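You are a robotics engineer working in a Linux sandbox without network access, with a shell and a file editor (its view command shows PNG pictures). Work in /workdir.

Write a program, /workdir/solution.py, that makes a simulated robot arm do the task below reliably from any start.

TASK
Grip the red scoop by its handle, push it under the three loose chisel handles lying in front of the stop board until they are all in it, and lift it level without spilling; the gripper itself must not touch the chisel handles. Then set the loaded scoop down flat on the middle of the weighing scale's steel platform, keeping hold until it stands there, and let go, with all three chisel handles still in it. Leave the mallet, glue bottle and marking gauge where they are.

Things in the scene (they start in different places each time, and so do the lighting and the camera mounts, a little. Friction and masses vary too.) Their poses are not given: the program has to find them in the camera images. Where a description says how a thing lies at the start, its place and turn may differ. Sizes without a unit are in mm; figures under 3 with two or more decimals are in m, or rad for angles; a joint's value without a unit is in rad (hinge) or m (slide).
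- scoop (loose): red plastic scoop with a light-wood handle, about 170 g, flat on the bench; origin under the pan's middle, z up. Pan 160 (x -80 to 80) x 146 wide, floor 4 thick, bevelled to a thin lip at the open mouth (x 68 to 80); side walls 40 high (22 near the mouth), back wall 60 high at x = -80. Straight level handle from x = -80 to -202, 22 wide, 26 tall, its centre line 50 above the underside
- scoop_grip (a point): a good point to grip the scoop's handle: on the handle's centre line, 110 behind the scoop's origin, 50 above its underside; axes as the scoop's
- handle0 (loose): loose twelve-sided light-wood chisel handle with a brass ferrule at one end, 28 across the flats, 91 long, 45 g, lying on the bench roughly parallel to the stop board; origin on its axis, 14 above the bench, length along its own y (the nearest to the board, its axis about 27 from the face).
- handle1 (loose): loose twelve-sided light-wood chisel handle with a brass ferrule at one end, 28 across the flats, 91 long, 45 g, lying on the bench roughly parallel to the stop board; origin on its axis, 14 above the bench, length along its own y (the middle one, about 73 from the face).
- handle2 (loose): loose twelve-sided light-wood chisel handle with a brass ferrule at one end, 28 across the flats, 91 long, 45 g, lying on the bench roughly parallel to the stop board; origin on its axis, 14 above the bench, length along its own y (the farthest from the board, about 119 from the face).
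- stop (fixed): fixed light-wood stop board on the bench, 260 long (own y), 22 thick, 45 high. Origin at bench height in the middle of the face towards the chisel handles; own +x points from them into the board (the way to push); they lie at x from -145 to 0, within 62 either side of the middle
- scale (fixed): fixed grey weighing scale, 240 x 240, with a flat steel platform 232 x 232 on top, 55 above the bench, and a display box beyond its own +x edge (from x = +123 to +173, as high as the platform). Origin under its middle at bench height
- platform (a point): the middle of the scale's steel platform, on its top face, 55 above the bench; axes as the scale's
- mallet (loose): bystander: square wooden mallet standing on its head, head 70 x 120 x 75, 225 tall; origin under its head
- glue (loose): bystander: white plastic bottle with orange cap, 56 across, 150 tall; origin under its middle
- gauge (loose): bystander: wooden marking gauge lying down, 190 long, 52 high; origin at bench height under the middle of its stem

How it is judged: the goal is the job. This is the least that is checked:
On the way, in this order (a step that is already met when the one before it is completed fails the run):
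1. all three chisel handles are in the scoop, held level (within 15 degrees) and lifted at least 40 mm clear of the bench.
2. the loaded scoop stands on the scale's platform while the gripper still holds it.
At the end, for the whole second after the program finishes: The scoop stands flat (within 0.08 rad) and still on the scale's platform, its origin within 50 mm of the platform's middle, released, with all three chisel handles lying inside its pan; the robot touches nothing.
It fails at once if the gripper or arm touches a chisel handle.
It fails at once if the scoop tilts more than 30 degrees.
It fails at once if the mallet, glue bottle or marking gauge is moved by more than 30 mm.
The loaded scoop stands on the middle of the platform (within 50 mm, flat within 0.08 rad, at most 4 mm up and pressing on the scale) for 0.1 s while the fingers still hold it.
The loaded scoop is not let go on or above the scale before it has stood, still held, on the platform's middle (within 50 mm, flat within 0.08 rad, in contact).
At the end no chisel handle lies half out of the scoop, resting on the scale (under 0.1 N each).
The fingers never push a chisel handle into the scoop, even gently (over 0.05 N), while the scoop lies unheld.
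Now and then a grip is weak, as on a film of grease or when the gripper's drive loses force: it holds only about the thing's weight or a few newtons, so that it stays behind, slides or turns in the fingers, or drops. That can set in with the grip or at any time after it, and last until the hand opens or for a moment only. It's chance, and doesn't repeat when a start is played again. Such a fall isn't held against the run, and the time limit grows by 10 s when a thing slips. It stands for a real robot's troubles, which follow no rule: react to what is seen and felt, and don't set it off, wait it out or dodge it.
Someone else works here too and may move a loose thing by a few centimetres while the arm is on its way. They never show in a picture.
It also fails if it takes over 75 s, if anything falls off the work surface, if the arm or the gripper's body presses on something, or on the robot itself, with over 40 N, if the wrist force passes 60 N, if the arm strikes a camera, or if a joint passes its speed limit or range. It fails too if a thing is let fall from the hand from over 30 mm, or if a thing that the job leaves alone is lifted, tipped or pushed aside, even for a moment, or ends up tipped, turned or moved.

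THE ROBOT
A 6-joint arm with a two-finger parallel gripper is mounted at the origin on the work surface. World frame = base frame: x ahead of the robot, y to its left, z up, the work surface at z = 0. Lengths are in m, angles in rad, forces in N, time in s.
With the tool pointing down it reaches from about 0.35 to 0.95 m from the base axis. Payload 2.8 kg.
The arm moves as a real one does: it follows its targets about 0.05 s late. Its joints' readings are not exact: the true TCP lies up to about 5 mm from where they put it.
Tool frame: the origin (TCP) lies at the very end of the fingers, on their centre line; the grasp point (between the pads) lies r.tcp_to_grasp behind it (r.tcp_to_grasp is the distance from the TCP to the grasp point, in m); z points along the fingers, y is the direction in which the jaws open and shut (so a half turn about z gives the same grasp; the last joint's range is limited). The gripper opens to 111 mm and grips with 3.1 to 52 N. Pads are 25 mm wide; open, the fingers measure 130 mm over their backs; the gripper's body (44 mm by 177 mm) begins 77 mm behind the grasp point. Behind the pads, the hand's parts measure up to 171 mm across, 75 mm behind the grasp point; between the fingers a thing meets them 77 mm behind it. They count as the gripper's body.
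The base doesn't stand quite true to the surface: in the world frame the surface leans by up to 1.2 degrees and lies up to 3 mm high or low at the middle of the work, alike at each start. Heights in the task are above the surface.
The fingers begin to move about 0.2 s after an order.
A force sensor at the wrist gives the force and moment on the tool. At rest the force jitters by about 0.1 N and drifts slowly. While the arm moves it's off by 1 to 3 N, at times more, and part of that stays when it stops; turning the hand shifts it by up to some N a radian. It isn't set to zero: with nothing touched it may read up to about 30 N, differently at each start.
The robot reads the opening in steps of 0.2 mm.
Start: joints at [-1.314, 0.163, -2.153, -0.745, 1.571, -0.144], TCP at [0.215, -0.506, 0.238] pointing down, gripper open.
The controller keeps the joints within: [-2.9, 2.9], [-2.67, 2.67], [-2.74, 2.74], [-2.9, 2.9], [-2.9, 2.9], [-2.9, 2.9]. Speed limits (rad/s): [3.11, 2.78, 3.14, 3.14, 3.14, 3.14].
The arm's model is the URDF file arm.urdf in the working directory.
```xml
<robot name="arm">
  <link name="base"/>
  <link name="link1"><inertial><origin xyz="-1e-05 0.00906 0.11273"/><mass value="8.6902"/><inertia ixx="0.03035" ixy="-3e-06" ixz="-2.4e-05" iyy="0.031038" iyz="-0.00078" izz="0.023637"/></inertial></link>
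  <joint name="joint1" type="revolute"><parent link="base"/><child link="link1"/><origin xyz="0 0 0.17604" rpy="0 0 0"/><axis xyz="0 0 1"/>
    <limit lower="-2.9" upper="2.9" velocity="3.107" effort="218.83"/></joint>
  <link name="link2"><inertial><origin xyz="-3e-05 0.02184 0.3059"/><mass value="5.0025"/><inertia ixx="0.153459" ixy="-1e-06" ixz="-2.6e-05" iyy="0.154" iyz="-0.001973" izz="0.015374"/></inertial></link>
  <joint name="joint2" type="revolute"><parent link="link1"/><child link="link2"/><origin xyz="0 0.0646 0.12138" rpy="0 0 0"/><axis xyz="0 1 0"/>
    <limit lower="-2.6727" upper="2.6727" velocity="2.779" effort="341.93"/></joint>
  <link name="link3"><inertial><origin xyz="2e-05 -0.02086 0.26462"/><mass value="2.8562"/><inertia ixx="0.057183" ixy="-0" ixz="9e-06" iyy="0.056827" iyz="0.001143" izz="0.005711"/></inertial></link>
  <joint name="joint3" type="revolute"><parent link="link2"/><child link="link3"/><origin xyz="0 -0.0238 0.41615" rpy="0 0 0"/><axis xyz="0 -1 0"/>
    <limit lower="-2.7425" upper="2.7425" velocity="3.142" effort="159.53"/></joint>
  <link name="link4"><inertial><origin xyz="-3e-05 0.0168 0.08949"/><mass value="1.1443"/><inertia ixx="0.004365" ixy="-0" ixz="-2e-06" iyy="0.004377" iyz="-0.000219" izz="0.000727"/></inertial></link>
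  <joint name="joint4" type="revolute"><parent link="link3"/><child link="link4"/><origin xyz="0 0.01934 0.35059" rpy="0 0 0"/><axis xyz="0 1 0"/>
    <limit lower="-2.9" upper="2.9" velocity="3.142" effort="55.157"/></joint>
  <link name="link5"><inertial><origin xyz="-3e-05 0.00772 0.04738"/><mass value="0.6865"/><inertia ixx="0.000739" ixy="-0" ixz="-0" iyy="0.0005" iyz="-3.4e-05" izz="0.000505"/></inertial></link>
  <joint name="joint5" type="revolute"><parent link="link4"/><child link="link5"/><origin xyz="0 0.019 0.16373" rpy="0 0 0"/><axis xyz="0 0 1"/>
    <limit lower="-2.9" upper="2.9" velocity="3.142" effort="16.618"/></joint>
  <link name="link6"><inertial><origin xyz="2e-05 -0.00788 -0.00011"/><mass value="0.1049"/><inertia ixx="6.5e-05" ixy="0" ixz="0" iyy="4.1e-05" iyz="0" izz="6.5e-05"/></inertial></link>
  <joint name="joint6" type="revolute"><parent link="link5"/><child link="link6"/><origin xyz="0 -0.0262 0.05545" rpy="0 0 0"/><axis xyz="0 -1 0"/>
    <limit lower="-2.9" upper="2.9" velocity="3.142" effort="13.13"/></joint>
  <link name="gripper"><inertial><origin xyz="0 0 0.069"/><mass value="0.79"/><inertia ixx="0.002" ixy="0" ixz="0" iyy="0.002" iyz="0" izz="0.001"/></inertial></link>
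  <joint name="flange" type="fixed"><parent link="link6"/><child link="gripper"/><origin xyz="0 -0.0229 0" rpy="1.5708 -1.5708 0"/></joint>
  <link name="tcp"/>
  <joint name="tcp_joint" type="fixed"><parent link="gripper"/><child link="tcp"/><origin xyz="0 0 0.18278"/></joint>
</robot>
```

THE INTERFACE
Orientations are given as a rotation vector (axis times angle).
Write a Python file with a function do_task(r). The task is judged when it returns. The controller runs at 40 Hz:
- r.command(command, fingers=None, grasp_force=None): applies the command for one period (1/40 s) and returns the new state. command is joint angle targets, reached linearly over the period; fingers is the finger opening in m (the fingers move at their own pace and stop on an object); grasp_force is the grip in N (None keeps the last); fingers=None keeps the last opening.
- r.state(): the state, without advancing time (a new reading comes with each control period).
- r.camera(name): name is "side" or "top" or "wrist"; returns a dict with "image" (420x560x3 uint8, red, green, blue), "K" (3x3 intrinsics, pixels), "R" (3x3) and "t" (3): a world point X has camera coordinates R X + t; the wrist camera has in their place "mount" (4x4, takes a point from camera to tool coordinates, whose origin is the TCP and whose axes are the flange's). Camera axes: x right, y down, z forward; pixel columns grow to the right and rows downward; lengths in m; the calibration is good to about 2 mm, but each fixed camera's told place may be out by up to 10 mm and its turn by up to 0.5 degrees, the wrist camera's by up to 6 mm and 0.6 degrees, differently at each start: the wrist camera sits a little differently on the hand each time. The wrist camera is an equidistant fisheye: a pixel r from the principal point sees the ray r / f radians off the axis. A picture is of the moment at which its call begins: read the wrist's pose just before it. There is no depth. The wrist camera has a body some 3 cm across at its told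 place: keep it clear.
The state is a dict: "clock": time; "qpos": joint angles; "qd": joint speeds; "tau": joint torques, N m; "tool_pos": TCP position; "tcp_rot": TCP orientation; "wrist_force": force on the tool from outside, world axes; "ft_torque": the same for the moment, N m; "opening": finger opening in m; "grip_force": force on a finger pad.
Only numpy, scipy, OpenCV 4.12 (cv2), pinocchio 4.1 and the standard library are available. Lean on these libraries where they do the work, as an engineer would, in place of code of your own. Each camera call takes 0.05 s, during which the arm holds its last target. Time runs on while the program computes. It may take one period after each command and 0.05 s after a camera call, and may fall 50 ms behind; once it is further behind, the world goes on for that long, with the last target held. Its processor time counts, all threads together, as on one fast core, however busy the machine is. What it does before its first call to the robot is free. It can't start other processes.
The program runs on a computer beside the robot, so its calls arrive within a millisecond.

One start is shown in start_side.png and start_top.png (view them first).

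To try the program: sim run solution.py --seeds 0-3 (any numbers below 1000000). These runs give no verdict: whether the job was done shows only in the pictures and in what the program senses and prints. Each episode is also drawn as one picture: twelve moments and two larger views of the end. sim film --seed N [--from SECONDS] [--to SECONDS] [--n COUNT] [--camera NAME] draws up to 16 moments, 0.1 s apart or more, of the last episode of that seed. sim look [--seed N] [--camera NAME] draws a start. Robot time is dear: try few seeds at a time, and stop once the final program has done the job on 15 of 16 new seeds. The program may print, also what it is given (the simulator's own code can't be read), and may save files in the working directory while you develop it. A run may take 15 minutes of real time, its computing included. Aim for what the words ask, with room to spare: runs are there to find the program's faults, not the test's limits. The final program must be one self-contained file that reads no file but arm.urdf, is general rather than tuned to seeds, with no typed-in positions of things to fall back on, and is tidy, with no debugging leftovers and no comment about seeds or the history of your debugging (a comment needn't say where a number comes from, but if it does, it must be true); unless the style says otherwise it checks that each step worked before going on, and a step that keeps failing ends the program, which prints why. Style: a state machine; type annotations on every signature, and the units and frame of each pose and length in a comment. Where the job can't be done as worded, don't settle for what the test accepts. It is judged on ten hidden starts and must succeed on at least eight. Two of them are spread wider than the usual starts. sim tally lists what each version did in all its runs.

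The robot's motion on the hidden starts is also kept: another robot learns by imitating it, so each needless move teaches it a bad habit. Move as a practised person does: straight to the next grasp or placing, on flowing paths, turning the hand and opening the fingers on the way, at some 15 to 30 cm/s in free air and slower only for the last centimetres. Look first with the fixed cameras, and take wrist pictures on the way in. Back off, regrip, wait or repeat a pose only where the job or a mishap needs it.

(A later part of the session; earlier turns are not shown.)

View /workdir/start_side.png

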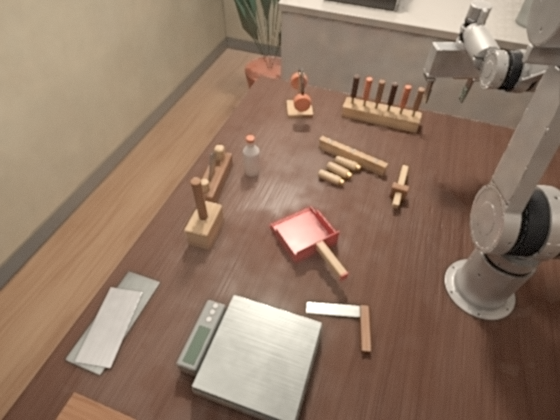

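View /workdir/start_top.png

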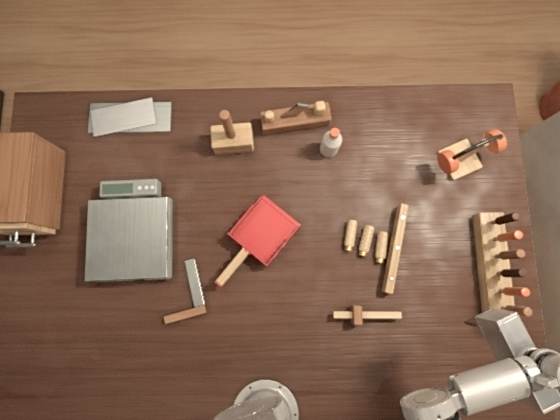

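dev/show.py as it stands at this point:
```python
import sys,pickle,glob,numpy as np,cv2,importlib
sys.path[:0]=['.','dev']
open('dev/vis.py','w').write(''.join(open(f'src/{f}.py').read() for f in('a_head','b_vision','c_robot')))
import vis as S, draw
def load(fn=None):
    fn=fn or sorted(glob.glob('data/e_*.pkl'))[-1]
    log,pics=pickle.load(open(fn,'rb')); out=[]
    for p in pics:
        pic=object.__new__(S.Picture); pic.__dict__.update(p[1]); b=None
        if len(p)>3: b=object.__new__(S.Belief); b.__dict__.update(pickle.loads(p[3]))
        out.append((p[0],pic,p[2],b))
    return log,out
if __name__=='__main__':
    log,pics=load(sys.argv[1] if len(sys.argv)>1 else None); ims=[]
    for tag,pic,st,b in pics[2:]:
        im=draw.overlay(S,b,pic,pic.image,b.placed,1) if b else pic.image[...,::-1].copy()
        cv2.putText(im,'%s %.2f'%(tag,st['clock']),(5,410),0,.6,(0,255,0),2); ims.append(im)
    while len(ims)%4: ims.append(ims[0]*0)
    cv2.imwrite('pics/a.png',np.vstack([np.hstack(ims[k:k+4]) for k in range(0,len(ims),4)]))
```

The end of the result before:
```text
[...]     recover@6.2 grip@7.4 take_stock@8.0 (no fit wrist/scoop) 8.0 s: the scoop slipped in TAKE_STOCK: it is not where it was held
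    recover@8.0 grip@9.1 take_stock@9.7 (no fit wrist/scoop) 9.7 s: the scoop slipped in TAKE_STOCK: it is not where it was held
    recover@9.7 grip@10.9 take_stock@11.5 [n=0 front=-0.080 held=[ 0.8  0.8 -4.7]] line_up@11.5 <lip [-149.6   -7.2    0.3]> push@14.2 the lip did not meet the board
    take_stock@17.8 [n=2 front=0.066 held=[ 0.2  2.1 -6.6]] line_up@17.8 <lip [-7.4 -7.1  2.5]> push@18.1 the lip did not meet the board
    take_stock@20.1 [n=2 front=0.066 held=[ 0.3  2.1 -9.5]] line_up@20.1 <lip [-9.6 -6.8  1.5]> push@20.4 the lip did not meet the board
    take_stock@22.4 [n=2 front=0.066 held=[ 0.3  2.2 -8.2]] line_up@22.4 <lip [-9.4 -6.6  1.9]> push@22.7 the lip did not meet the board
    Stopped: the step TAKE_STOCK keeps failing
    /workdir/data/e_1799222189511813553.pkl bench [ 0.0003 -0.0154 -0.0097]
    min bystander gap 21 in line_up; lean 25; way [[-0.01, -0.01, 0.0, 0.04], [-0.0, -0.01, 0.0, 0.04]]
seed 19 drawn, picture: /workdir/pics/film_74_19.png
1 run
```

```bash
cd /workdir; python dev/show.py data/e_1799222189511813553.pkl; python -c "
import cv2;i=cv2.imread('pics/a.png');cv2.imwrite('pics/c.png',i[:420*2])"; python dev/show.py data/e_1799222152682255901.pkl; python -c "
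import cv2;i=cv2.imread('pics/a.png');cv2.imwrite('pics/b.png',i[420*2:420*5])"; python dev/show.py data/e_1799222170162489868.pkl; python -c "
import cv2;i=cv2.imread('pics/a.png');cv2.imwrite('pics/a.png',i[420:420*4])"; sim tally | tail -5
```

View /workdir/pics/c.png

View /workdir/pics/b.png

View /workdir/pics/a.png

```text
version 20, inj2.py: 1 runs, on seeds 17; peak wrist force 8 N, highest fall 29 mm, largest shift of a thing to be left alone 0 mm
version 21, inj3.py: 1 runs, on seeds 18; peak wrist force 8 N, highest fall 28 mm, largest shift of a thing to be left alone 1 mm
version 22, inj4.py: 1 runs, on seeds 19; peak wrist force 4 N, highest fall 1 mm, largest shift of a thing to be left alone 0 mm
version 23, inj1.py: 1 runs, on seeds 14; peak wrist force 15 N, highest fall 24 mm, largest shift of a thing to be left alone 0 mm
The program as it stands hasn't run.
```

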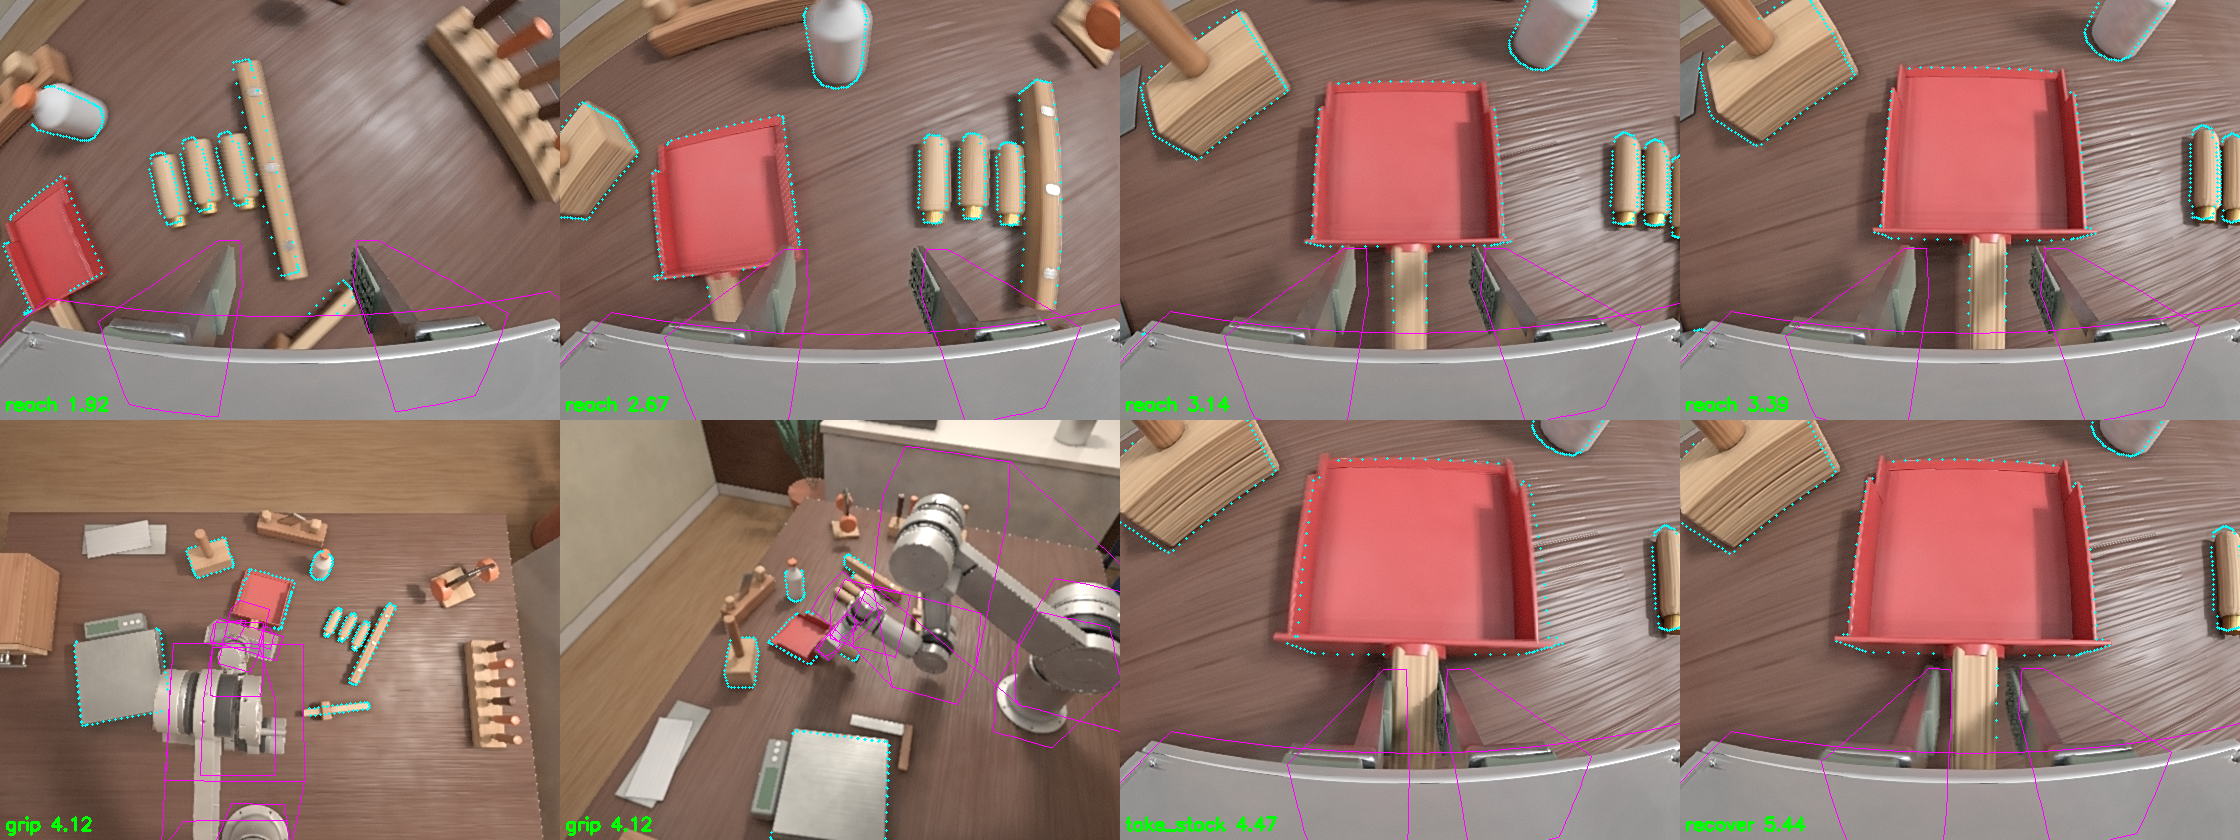

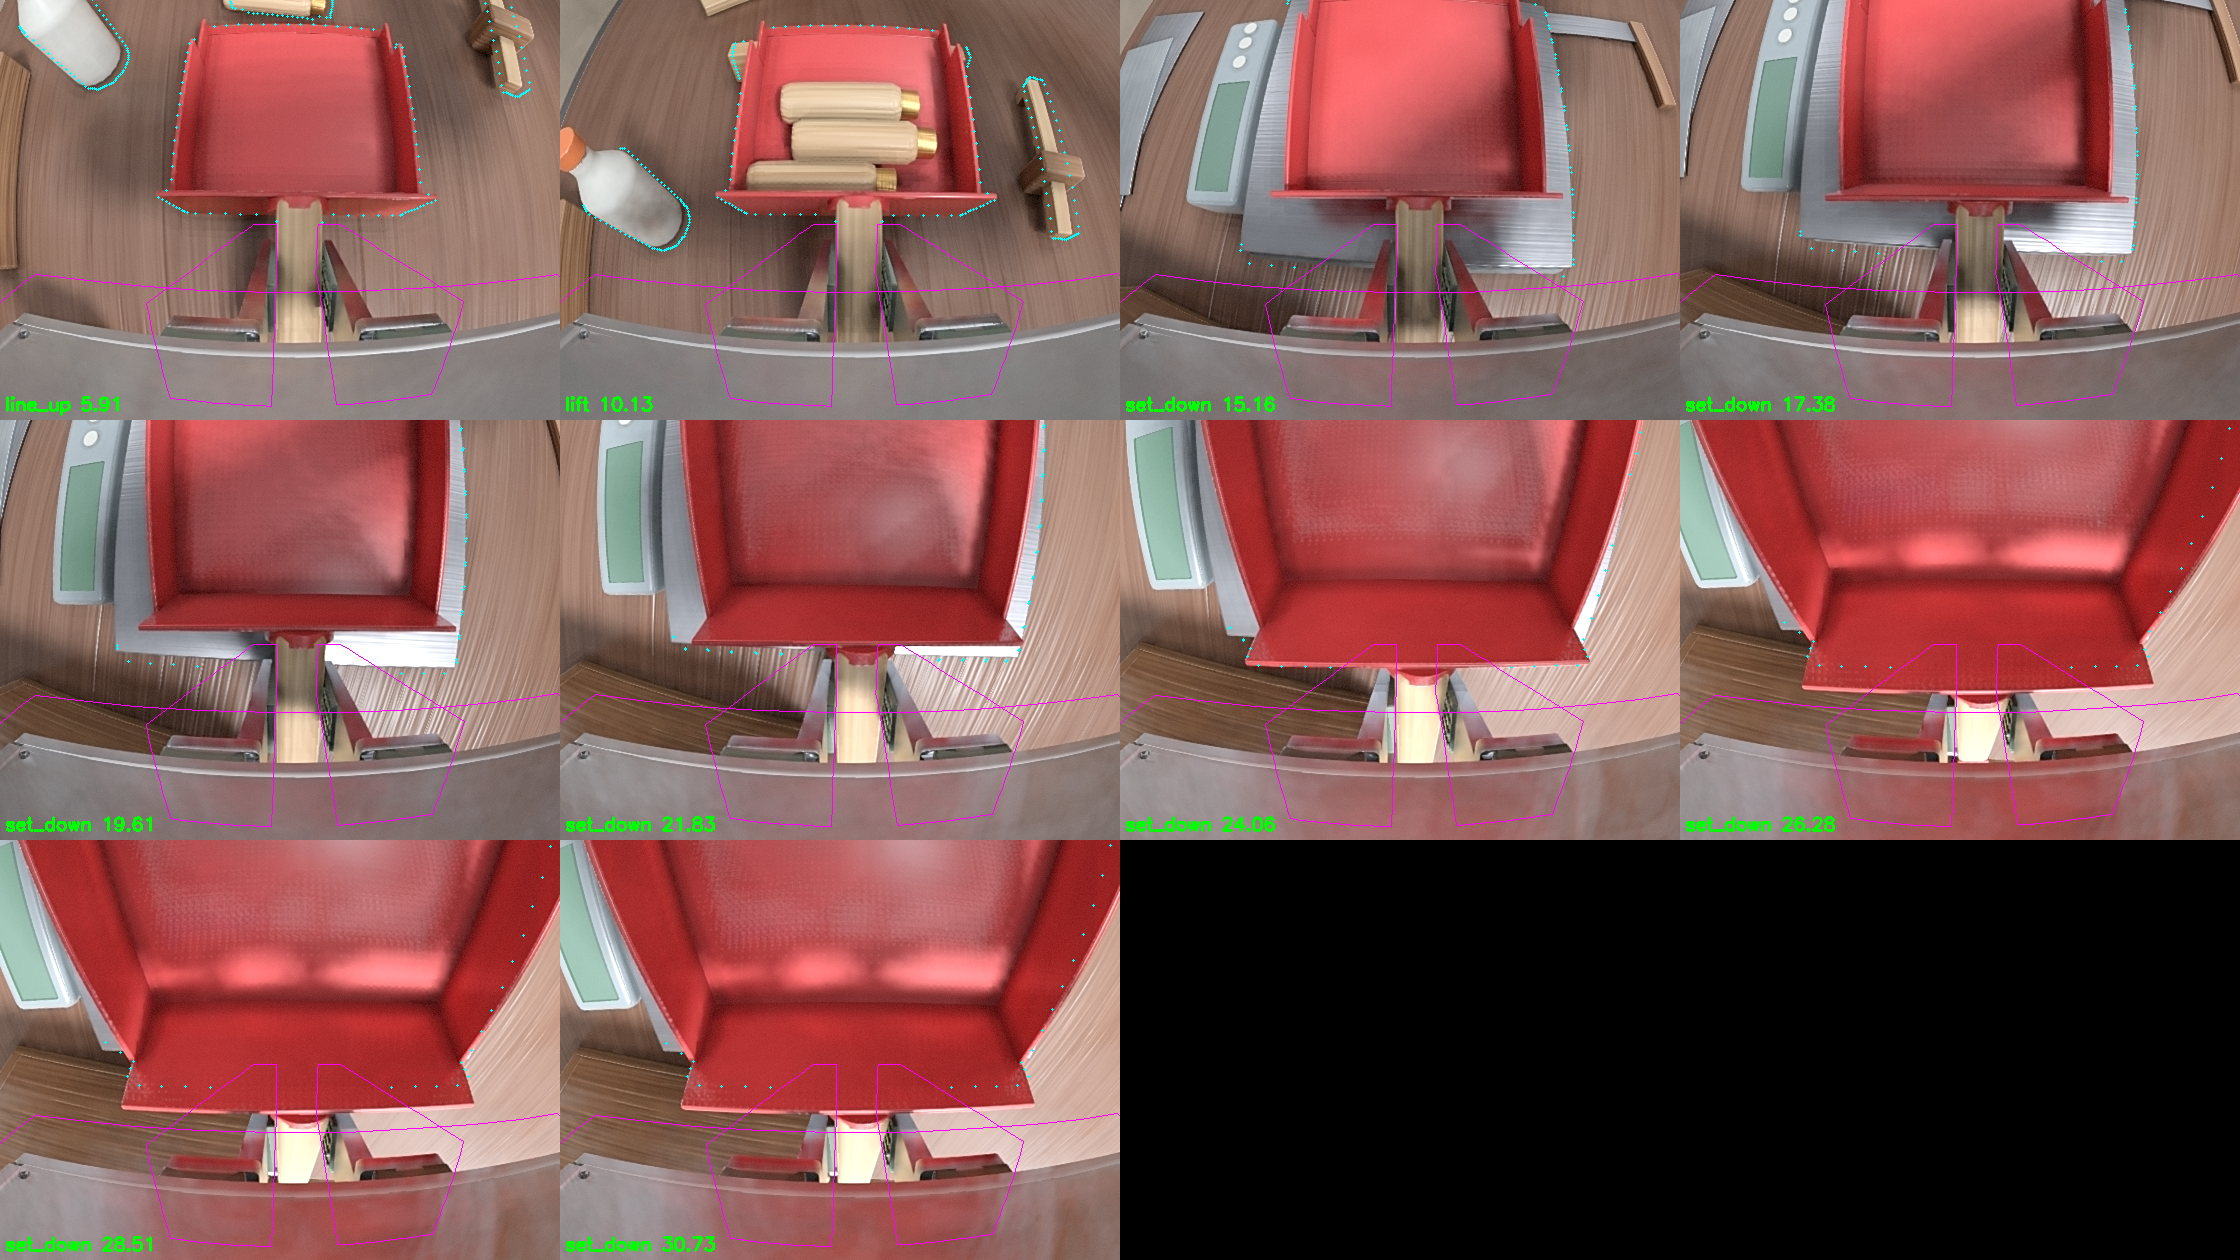

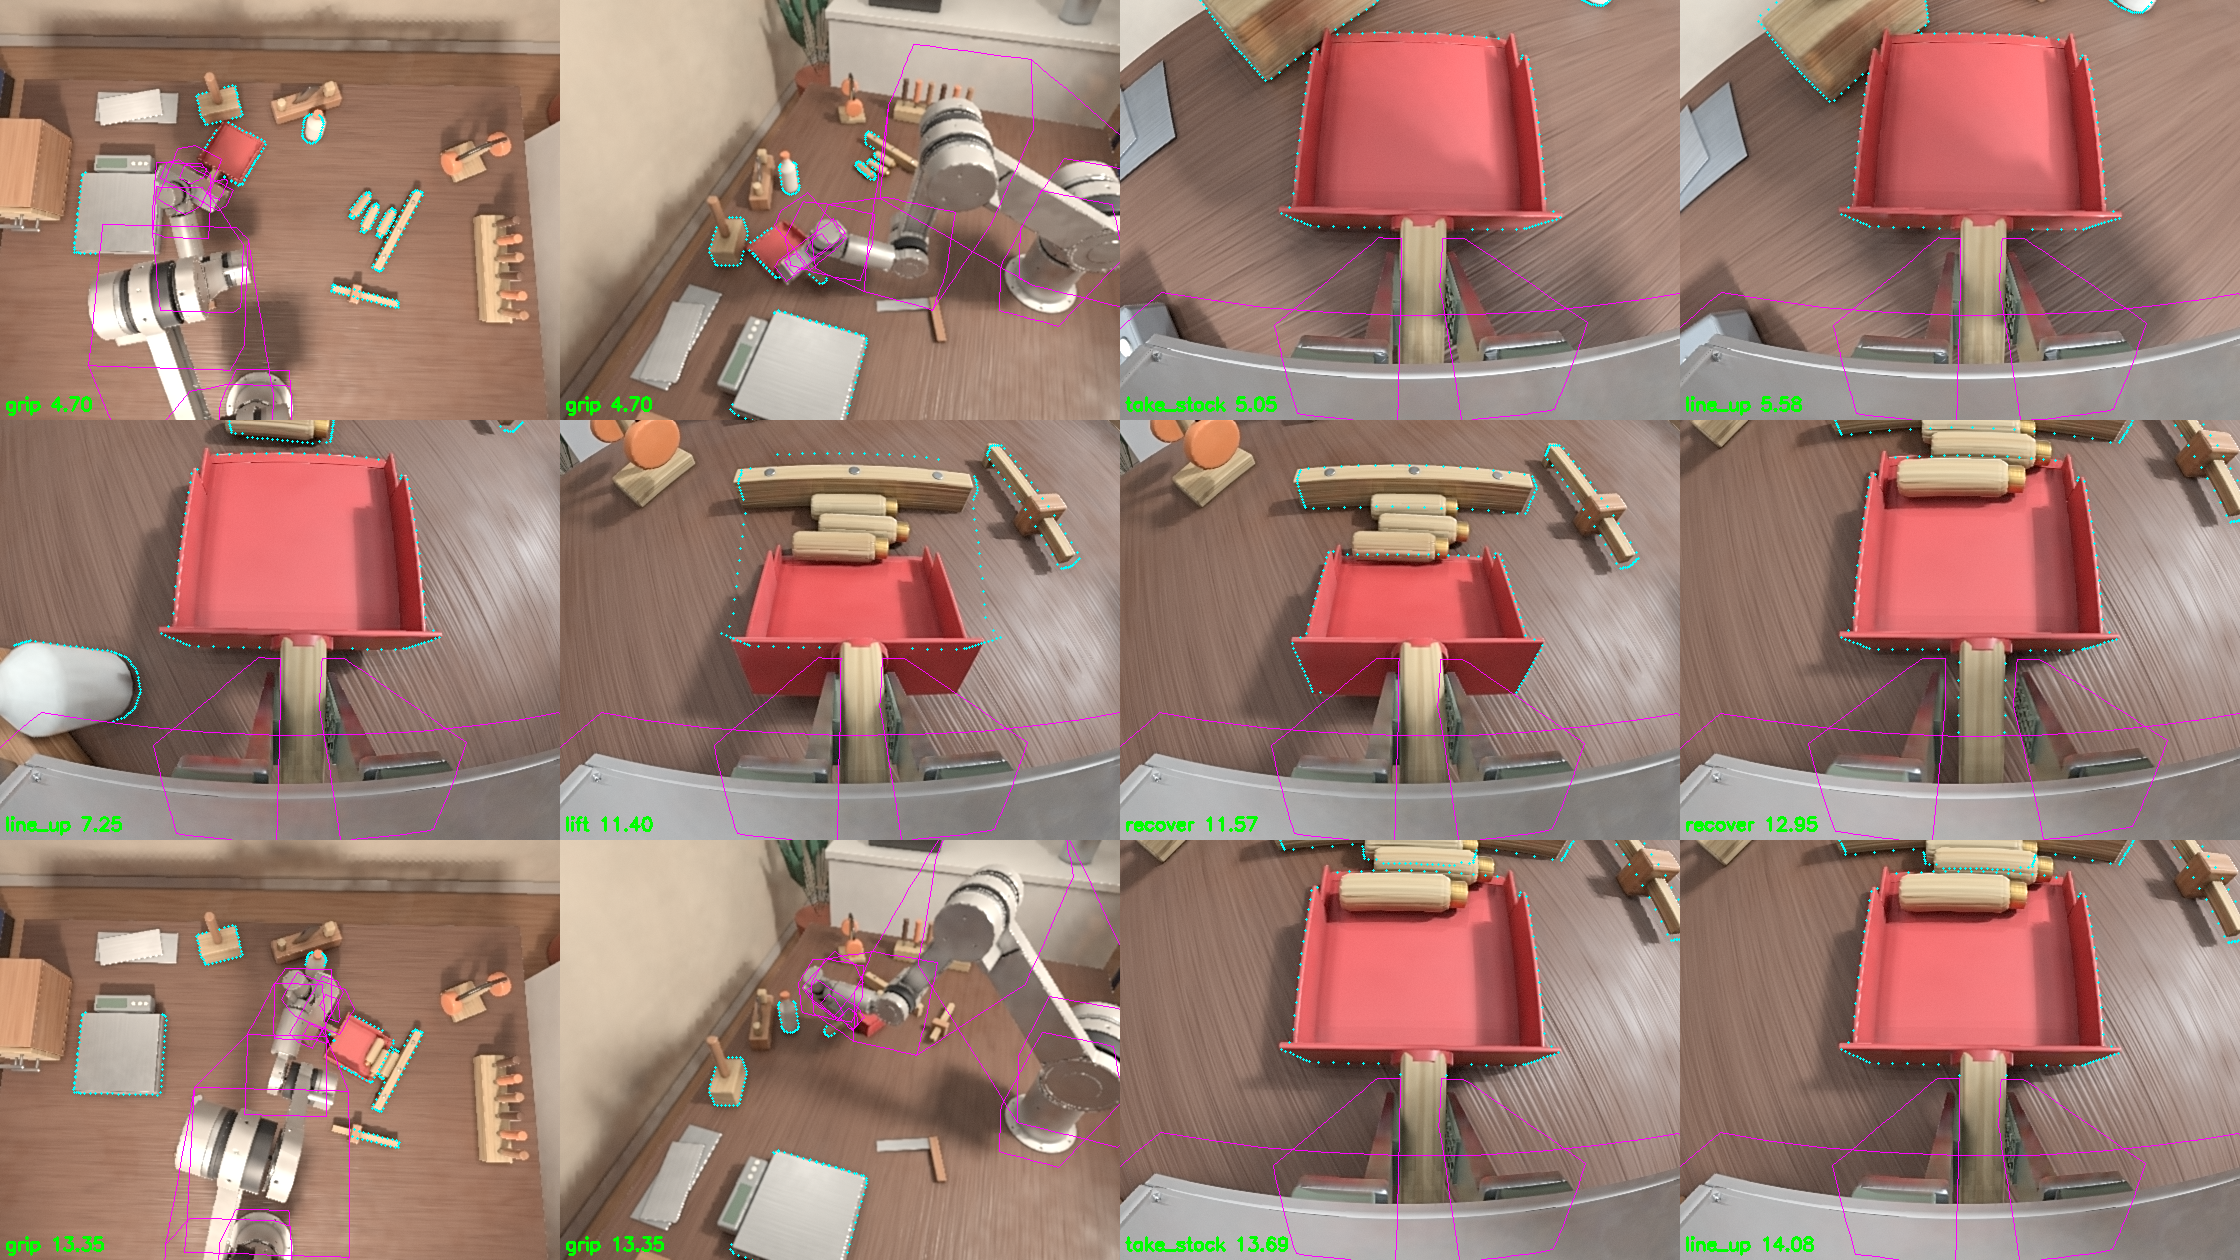

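```bash
cd /workdir; cat > dev/cal.py <<'E'
import sys,glob; sys.path.insert(0,'dev')
import show,numpy as np
np.set_printoptions(precision=1,suppress=True,linewidth=200)
S=show.S
for f in sorted(glob.glob('data/e_*'))[-int(sys.argv[1]):]:
    log,p=show.load(f); fin=p[-1][3]; W=[a for a in p if a[1].name=='wrist'][:6]
    print(f[-8:],'final',fin['wrist']*1e3)
    for a in W[:5]: print('    ',a[0][:5],'dw',(a[3]['wrist']-fin['wrist'])*1e3,'shake',a[3]['shake']*1e3,'dstop',(a[3]['stop']-fin['stop'])*1e3,'bench',a[3]['bench']*1e3,'qd %.2f'%np.abs(a[2]['qd']).max())
E
python dev/cal.py 8; python - <<'E'
import sys; sys.path.insert(0,'dev')
import show,draw,cv2,numpy as np
log,p=show.load('data/e_1799222189511813553.pkl')
cv2.imwrite('pics/a.png',np.hstack([draw.overlay(show.S,a[3],a[1],a[1].image,a[3].placed,2) for a in p[2:4]]))
E
```

View /workdir/pics/a.png

```text
0769.pkl final [ 0.5  5.2  3.8 -3.4  0.7 -8.6]
     reach dw [-2.6 -1.8 -0.4 -2.3 -2.8  8.9] shake [-0.1  0.2  0.2 -0.6 -0.2  0. ] dstop [ 1.7  0.7 -9.4] bench [  1.6 -11.4  -1.7] qd 0.67
     reach dw [-2.8 -1.4  0.5 -1.3 -1.5  9.8] shake [0.1 0.1 0.1 0.1 0.5 0.2] dstop [ 1.7  0.8 -9.6] bench [ 2.2 -6.7 -2.3] qd 0.70
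     reach dw [-2.9 -1.3  0.7 -1.  -1.1  9.7] shake [-0.   0.   0.1  0.1  0.1 -0. ] dstop [ 1.6  0.8 -9.5] bench [ 2.4 -5.2 -2.4] qd 0.43
     reach dw [-3.  -1.3  0.7 -0.8 -0.8  9.6] shake [ 0.  -0.  -0.   0.1  0.1 -0. ] dstop [ 1.6  0.7 -9.3] bench [ 2.4 -4.9 -2.6] qd 0.31
     take_ dw [-0.5  0.   0.   0.2 -1.7  0.9] shake [ 0.3  0.2 -0.  -0.3  0.3 -1.5] dstop [ 0.8  0.5 -1. ] bench [ 2.9 -5.7 -2.8] qd 0.01
0381.pkl final [-1.4 -2.   3.7 -4.3 -8.4 -4.9]
     reach dw [-6.6  1.2 -0.6  5.2 -0.8  2.1] shake [-0.6 -0.1  0.2  0.1 -1.  -0.3] dstop [ 5.8  5.  -0.2] bench [ 2.  -1.7 -2.7] qd 0.60
     reach dw [-7.2  0.6  0.5  4.  -2.   0.3] shake [-0.5 -0.   0.3 -0.4 -1.1 -0.5] dstop [ 5.6  5.  -0.1] bench [ 2.8 -2.4 -6.3] qd 0.85
     reach dw [-7.1  0.5  0.4  3.4 -2.4  0.4] shake [ 0.   0.   0.  -0.3 -0.2  0. ] dstop [5.6 5.1 0. ] bench [ 2.7 -3.  -7.2] qd 0.71
     reach dw [-7.1  0.4  0.3  2.9 -2.5  0.4] shake [-0.   0.   0.1 -0.3 -0.   0. ] dstop [5.6 5.2 0.2] bench [ 2.6 -3.2 -8.2] qd 0.32
     take_ dw [-0.7  0.3 -0.2  4.4 -2.7 -1. ] shake [ 0.5  0.2  0.2 -0.5 -0.2 -0.5] dstop [1.9 0.1 1.1] bench [ 3.1 -6.  -7.7] qd 0.03
3600.pkl final [ 0.   2.7  1.9 -5.5 -4.8 -6.8]
     reach dw [-3.6 -0.6 -0.5  0.5 -1.2  4.3] shake [-0.3  0.2  0.1 -0.6 -0.7 -0.3] dstop [ 1.7  1.3 -1.4] bench [ 0.5 -8.4 -9. ] qd 0.59
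     reach dw [-3.7 -0.4  0.   1.2  0.2  4.7] shake [ 0.1  0.  -0.   0.1  0.5  0.1] dstop [ 1.6  1.2 -0.9] bench [  0.8  -7.  -10. ] qd 0.61
     reach dw [-3.8 -0.3  0.1  2.1  0.2  4.8] shake [-0.  -0.  -0.1  0.2  0.  -0. ] dstop [ 1.7  1.  -2. ] bench [ 0.9 -6.7 -8. ] qd 0.33
     reach dw [-3.8 -0.2  0.1  2.4  0.2  4.9] shake [-0.  -0.  -0.1  0.2 -0.   0. ] dstop [ 1.7  0.9 -2.5] bench [ 0.9 -6.6 -7.2] qd 0.23
     take_ dw [-1.   0.2 -0.   1.8 -0.7 -1.1] shake [ 0.4 -0.  -0.   0.   0.6 -0.9] dstop [1.3 0.3 1.1] bench [ 0.9 -6.5 -6.8] qd 0.10
8821.pkl final [-0.6  1.  -0.6  0.9 -3.4  2.3]
     reach dw [ 2.5 -0.5  1.2 -1.4  6.1 -2.3] shake [ 0.1  0.   0.  -0.1  0.3 -0. ] dstop [-3.8 -2.1  2.7] bench [-0.  -7.2 -3.3] qd 0.68
     reach dw [ 2.5 -0.2 -0.2 -1.3  4.4  0.4] shake [-0.2  0.3 -0.1 -0.7 -0.6  0.2] dstop [-2.9 -2.1 -1.1] bench [-0.6 -9.7 -1. ] qd 0.99
     reach dw [ 2.9  0.1  0.3 -0.7  2.8  0.4] shake [-0.   0.   0.1  0.1 -0.2  0. ] dstop [-2.9 -1.9 -0.9] bench [-0.3 -9.9  1.1] qd 0.46
     reach dw [ 3.   0.1  0.2 -0.8  2.3  0.4] shake [-0.  -0.  -0.1  0.  -0.2  0. ] dstop [-2.9 -1.8 -1.1] bench [ -0.4 -11.2   1.5] qd 0.26
     take_ dw [ 0.3  1.7 -0.2  0.   3.7 -0.1] shake [-0.5  0.5  0.2 -0.7 -0.5  0.2] dstop [-2.3 -0.2  0.4] bench [  0.  -12.5   2.7] qd 0.01
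5901.pkl final [  1.5   7.3   4.2 -11.   -2.3  -6.2]
     reach dw [-2.2 -0.8 -0.5 -1.4  2.2  4.5] shake [-0.   0.5  0.3 -1.4 -0.  -0.2] dstop [-0.3  0.2 -2.7] bench [ 1.8 -5.   0.1] qd 0.68
     reach dw [-2.2 -0.3  0.3 -0.7  1.9  5.6] shake [ 0.   0.2  0.2 -0.4  0.   0.3] dstop [-0.2  0.3 -3.9] bench [ 2.7 -2.7  1.1] qd 0.79
     reach dw [-2.2 -0.3  0.2 -0.1  2.   5.6] shake [-0.  -0.  -0.1  0.2 -0.1  0. ] dstop [-0.1  0.1 -4.1] bench [ 2.6 -3.3  1.9] qd 0.45
     reach dw [-2.2 -0.3  0.1  0.1  1.9  5.6] shake [-0.  -0.  -0.1  0.1 -0.1  0. ] dstop [-0.1  0.1 -4.2] bench [ 2.5 -3.6  2.1] qd 0.31
     take_ dw [-0.6  0.   0.   0.3  0.1  0.3] shake [ 0.3 -0.  -0.  -0.   0.2 -0.8] dstop [ 0.3  0.1 -0.2] bench [ 2.6 -3.6  1.3] qd 0.04
9868.pkl final [  0.    1.5   3.5  -0.4  -4.7 -12.5]
     reach dw [-3.8  0.1 -1.8 -2.5 -1.4 12. ] shake [-0.3  0.1  0.1 -0.3 -0.7 -0.1] dstop [ 0.9  1.9 -7.8] bench [-1.6 -6.7 -2.3] qd 0.57
     reach dw [-3.4 -1.   1.  -2.6  0.3  7.9] shake [-0.1 -0.2  0.2  0.2 -0.1 -0.7] dstop [ 0.   2.4 -4.5] bench [ 0.3 -6.8 -6.3] qd 0.61
     reach dw [-3.4 -0.8  1.3 -1.7  0.1  7.9] shake [-0.   0.   0.1  0.2  0.1 -0. ] dstop [ 0.1  2.3 -5.4] bench [ 0.6 -5.4 -4.6] qd 0.40
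     reach dw [-3.4 -0.8  1.3 -1.5  0.3  8. ] shake [-0.  -0.  -0.1  0.1 -0.   0. ] dstop [ 0.1  2.3 -5.5] bench [ 0.6 -5.6 -4.2] qd 0.23
     take_ dw [-0.8  0.1  0.5 -0.4 -0.9 -0.1] shake [ 0.3  0.1 -0.1 -0.1 -0.  -1.6] dstop [0.3 0.5 0.7] bench [ 1.2 -6.6 -4.9] qd 0.02
3553.pkl final [  2.9  -3.3   2.6   1.4  -1.6 -13.8]
     reach dw [-2.9  3.3 -2.6 -1.4  1.6 13.8] shake [0. 0. 0. 0. 0. 0.] dstop [ 5.9  5.6 -4.5] bench [-2.1 -7.  -3.2] qd 0.57
     reach dw [-6.3 -0.3  0.6  1.4 -1.6  9.5] shake [-0.2 -0.3  0.2  0.3 -0.3 -0.5] dstop [ 1.7  5.5 -6. ] bench [ 0.  -8.3 -7.6] qd 0.95
     reach dw [-6.4 -0.2  0.7  1.1 -1.4  9.4] shake [-0.   0.   0.1 -0.1  0.1 -0. ] dstop [ 1.7  5.4 -5.9] bench [ 0.1 -7.2 -8.1] qd 0.50
     reach dw [-6.5 -0.4  0.5  0.5 -1.4  9.5] shake [-0.  -0.  -0.2 -0.2 -0.   0. ] dstop [ 1.6  5.4 -5. ] bench [-0.1 -7.9 -9.4] qd 0.28
     take_ dw [-6.5 -0.4  0.5  0.5 -1.4  9.5] shake [0. 0. 0. 0. 0. 0.] dstop [ 1.6  5.4 -5. ] bench [-0.1 -7.9 -9.4] qd 0.05
5192.pkl final [-0.5  3.5  1.9 -5.  -1.4 -7.4]
     reach dw [-2.8 -1.4 -0.3  0.4 -4.2  4.8] shake [-0.2  0.1  0.1 -0.5 -0.6 -0.3] dstop [ 1.7  1.2 -2.2] bench [ 0.6 -8.1 -8.8] qd 0.59
     reach dw [-3.  -1.2  0.   1.2 -3.1  6. ] shake [ 0.1  0.1 -0.   0.   0.5  0.3] dstop [ 1.7  1.1 -3. ] bench [ 0.9 -6.9 -9. ] qd 0.61
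     reach dw [-3.1 -1.1  0.1  2.  -3.   6.1] shake [-0.  -0.  -0.1  0.2  0.1 -0. ] dstop [ 1.7  0.9 -4.2] bench [ 1.  -6.5 -7.1] qd 0.33
     reach dw [-3.1 -1.1  0.1  2.2 -2.9  6.1] shake [-0.  -0.  -0.1  0.1  0.  -0. ] dstop [ 1.8  0.8 -4.4] bench [ 1.  -6.5 -6.8] qd 0.23
     take_ dw [-0.3 -0.5 -0.1  1.6 -4.2 -0.6] shake [ 0.4 -0.  -0.   0.   0.5 -1. ] dstop [1.6 0.2 0.1] bench [ 1.  -6.2 -6.5] qd 0.05
```

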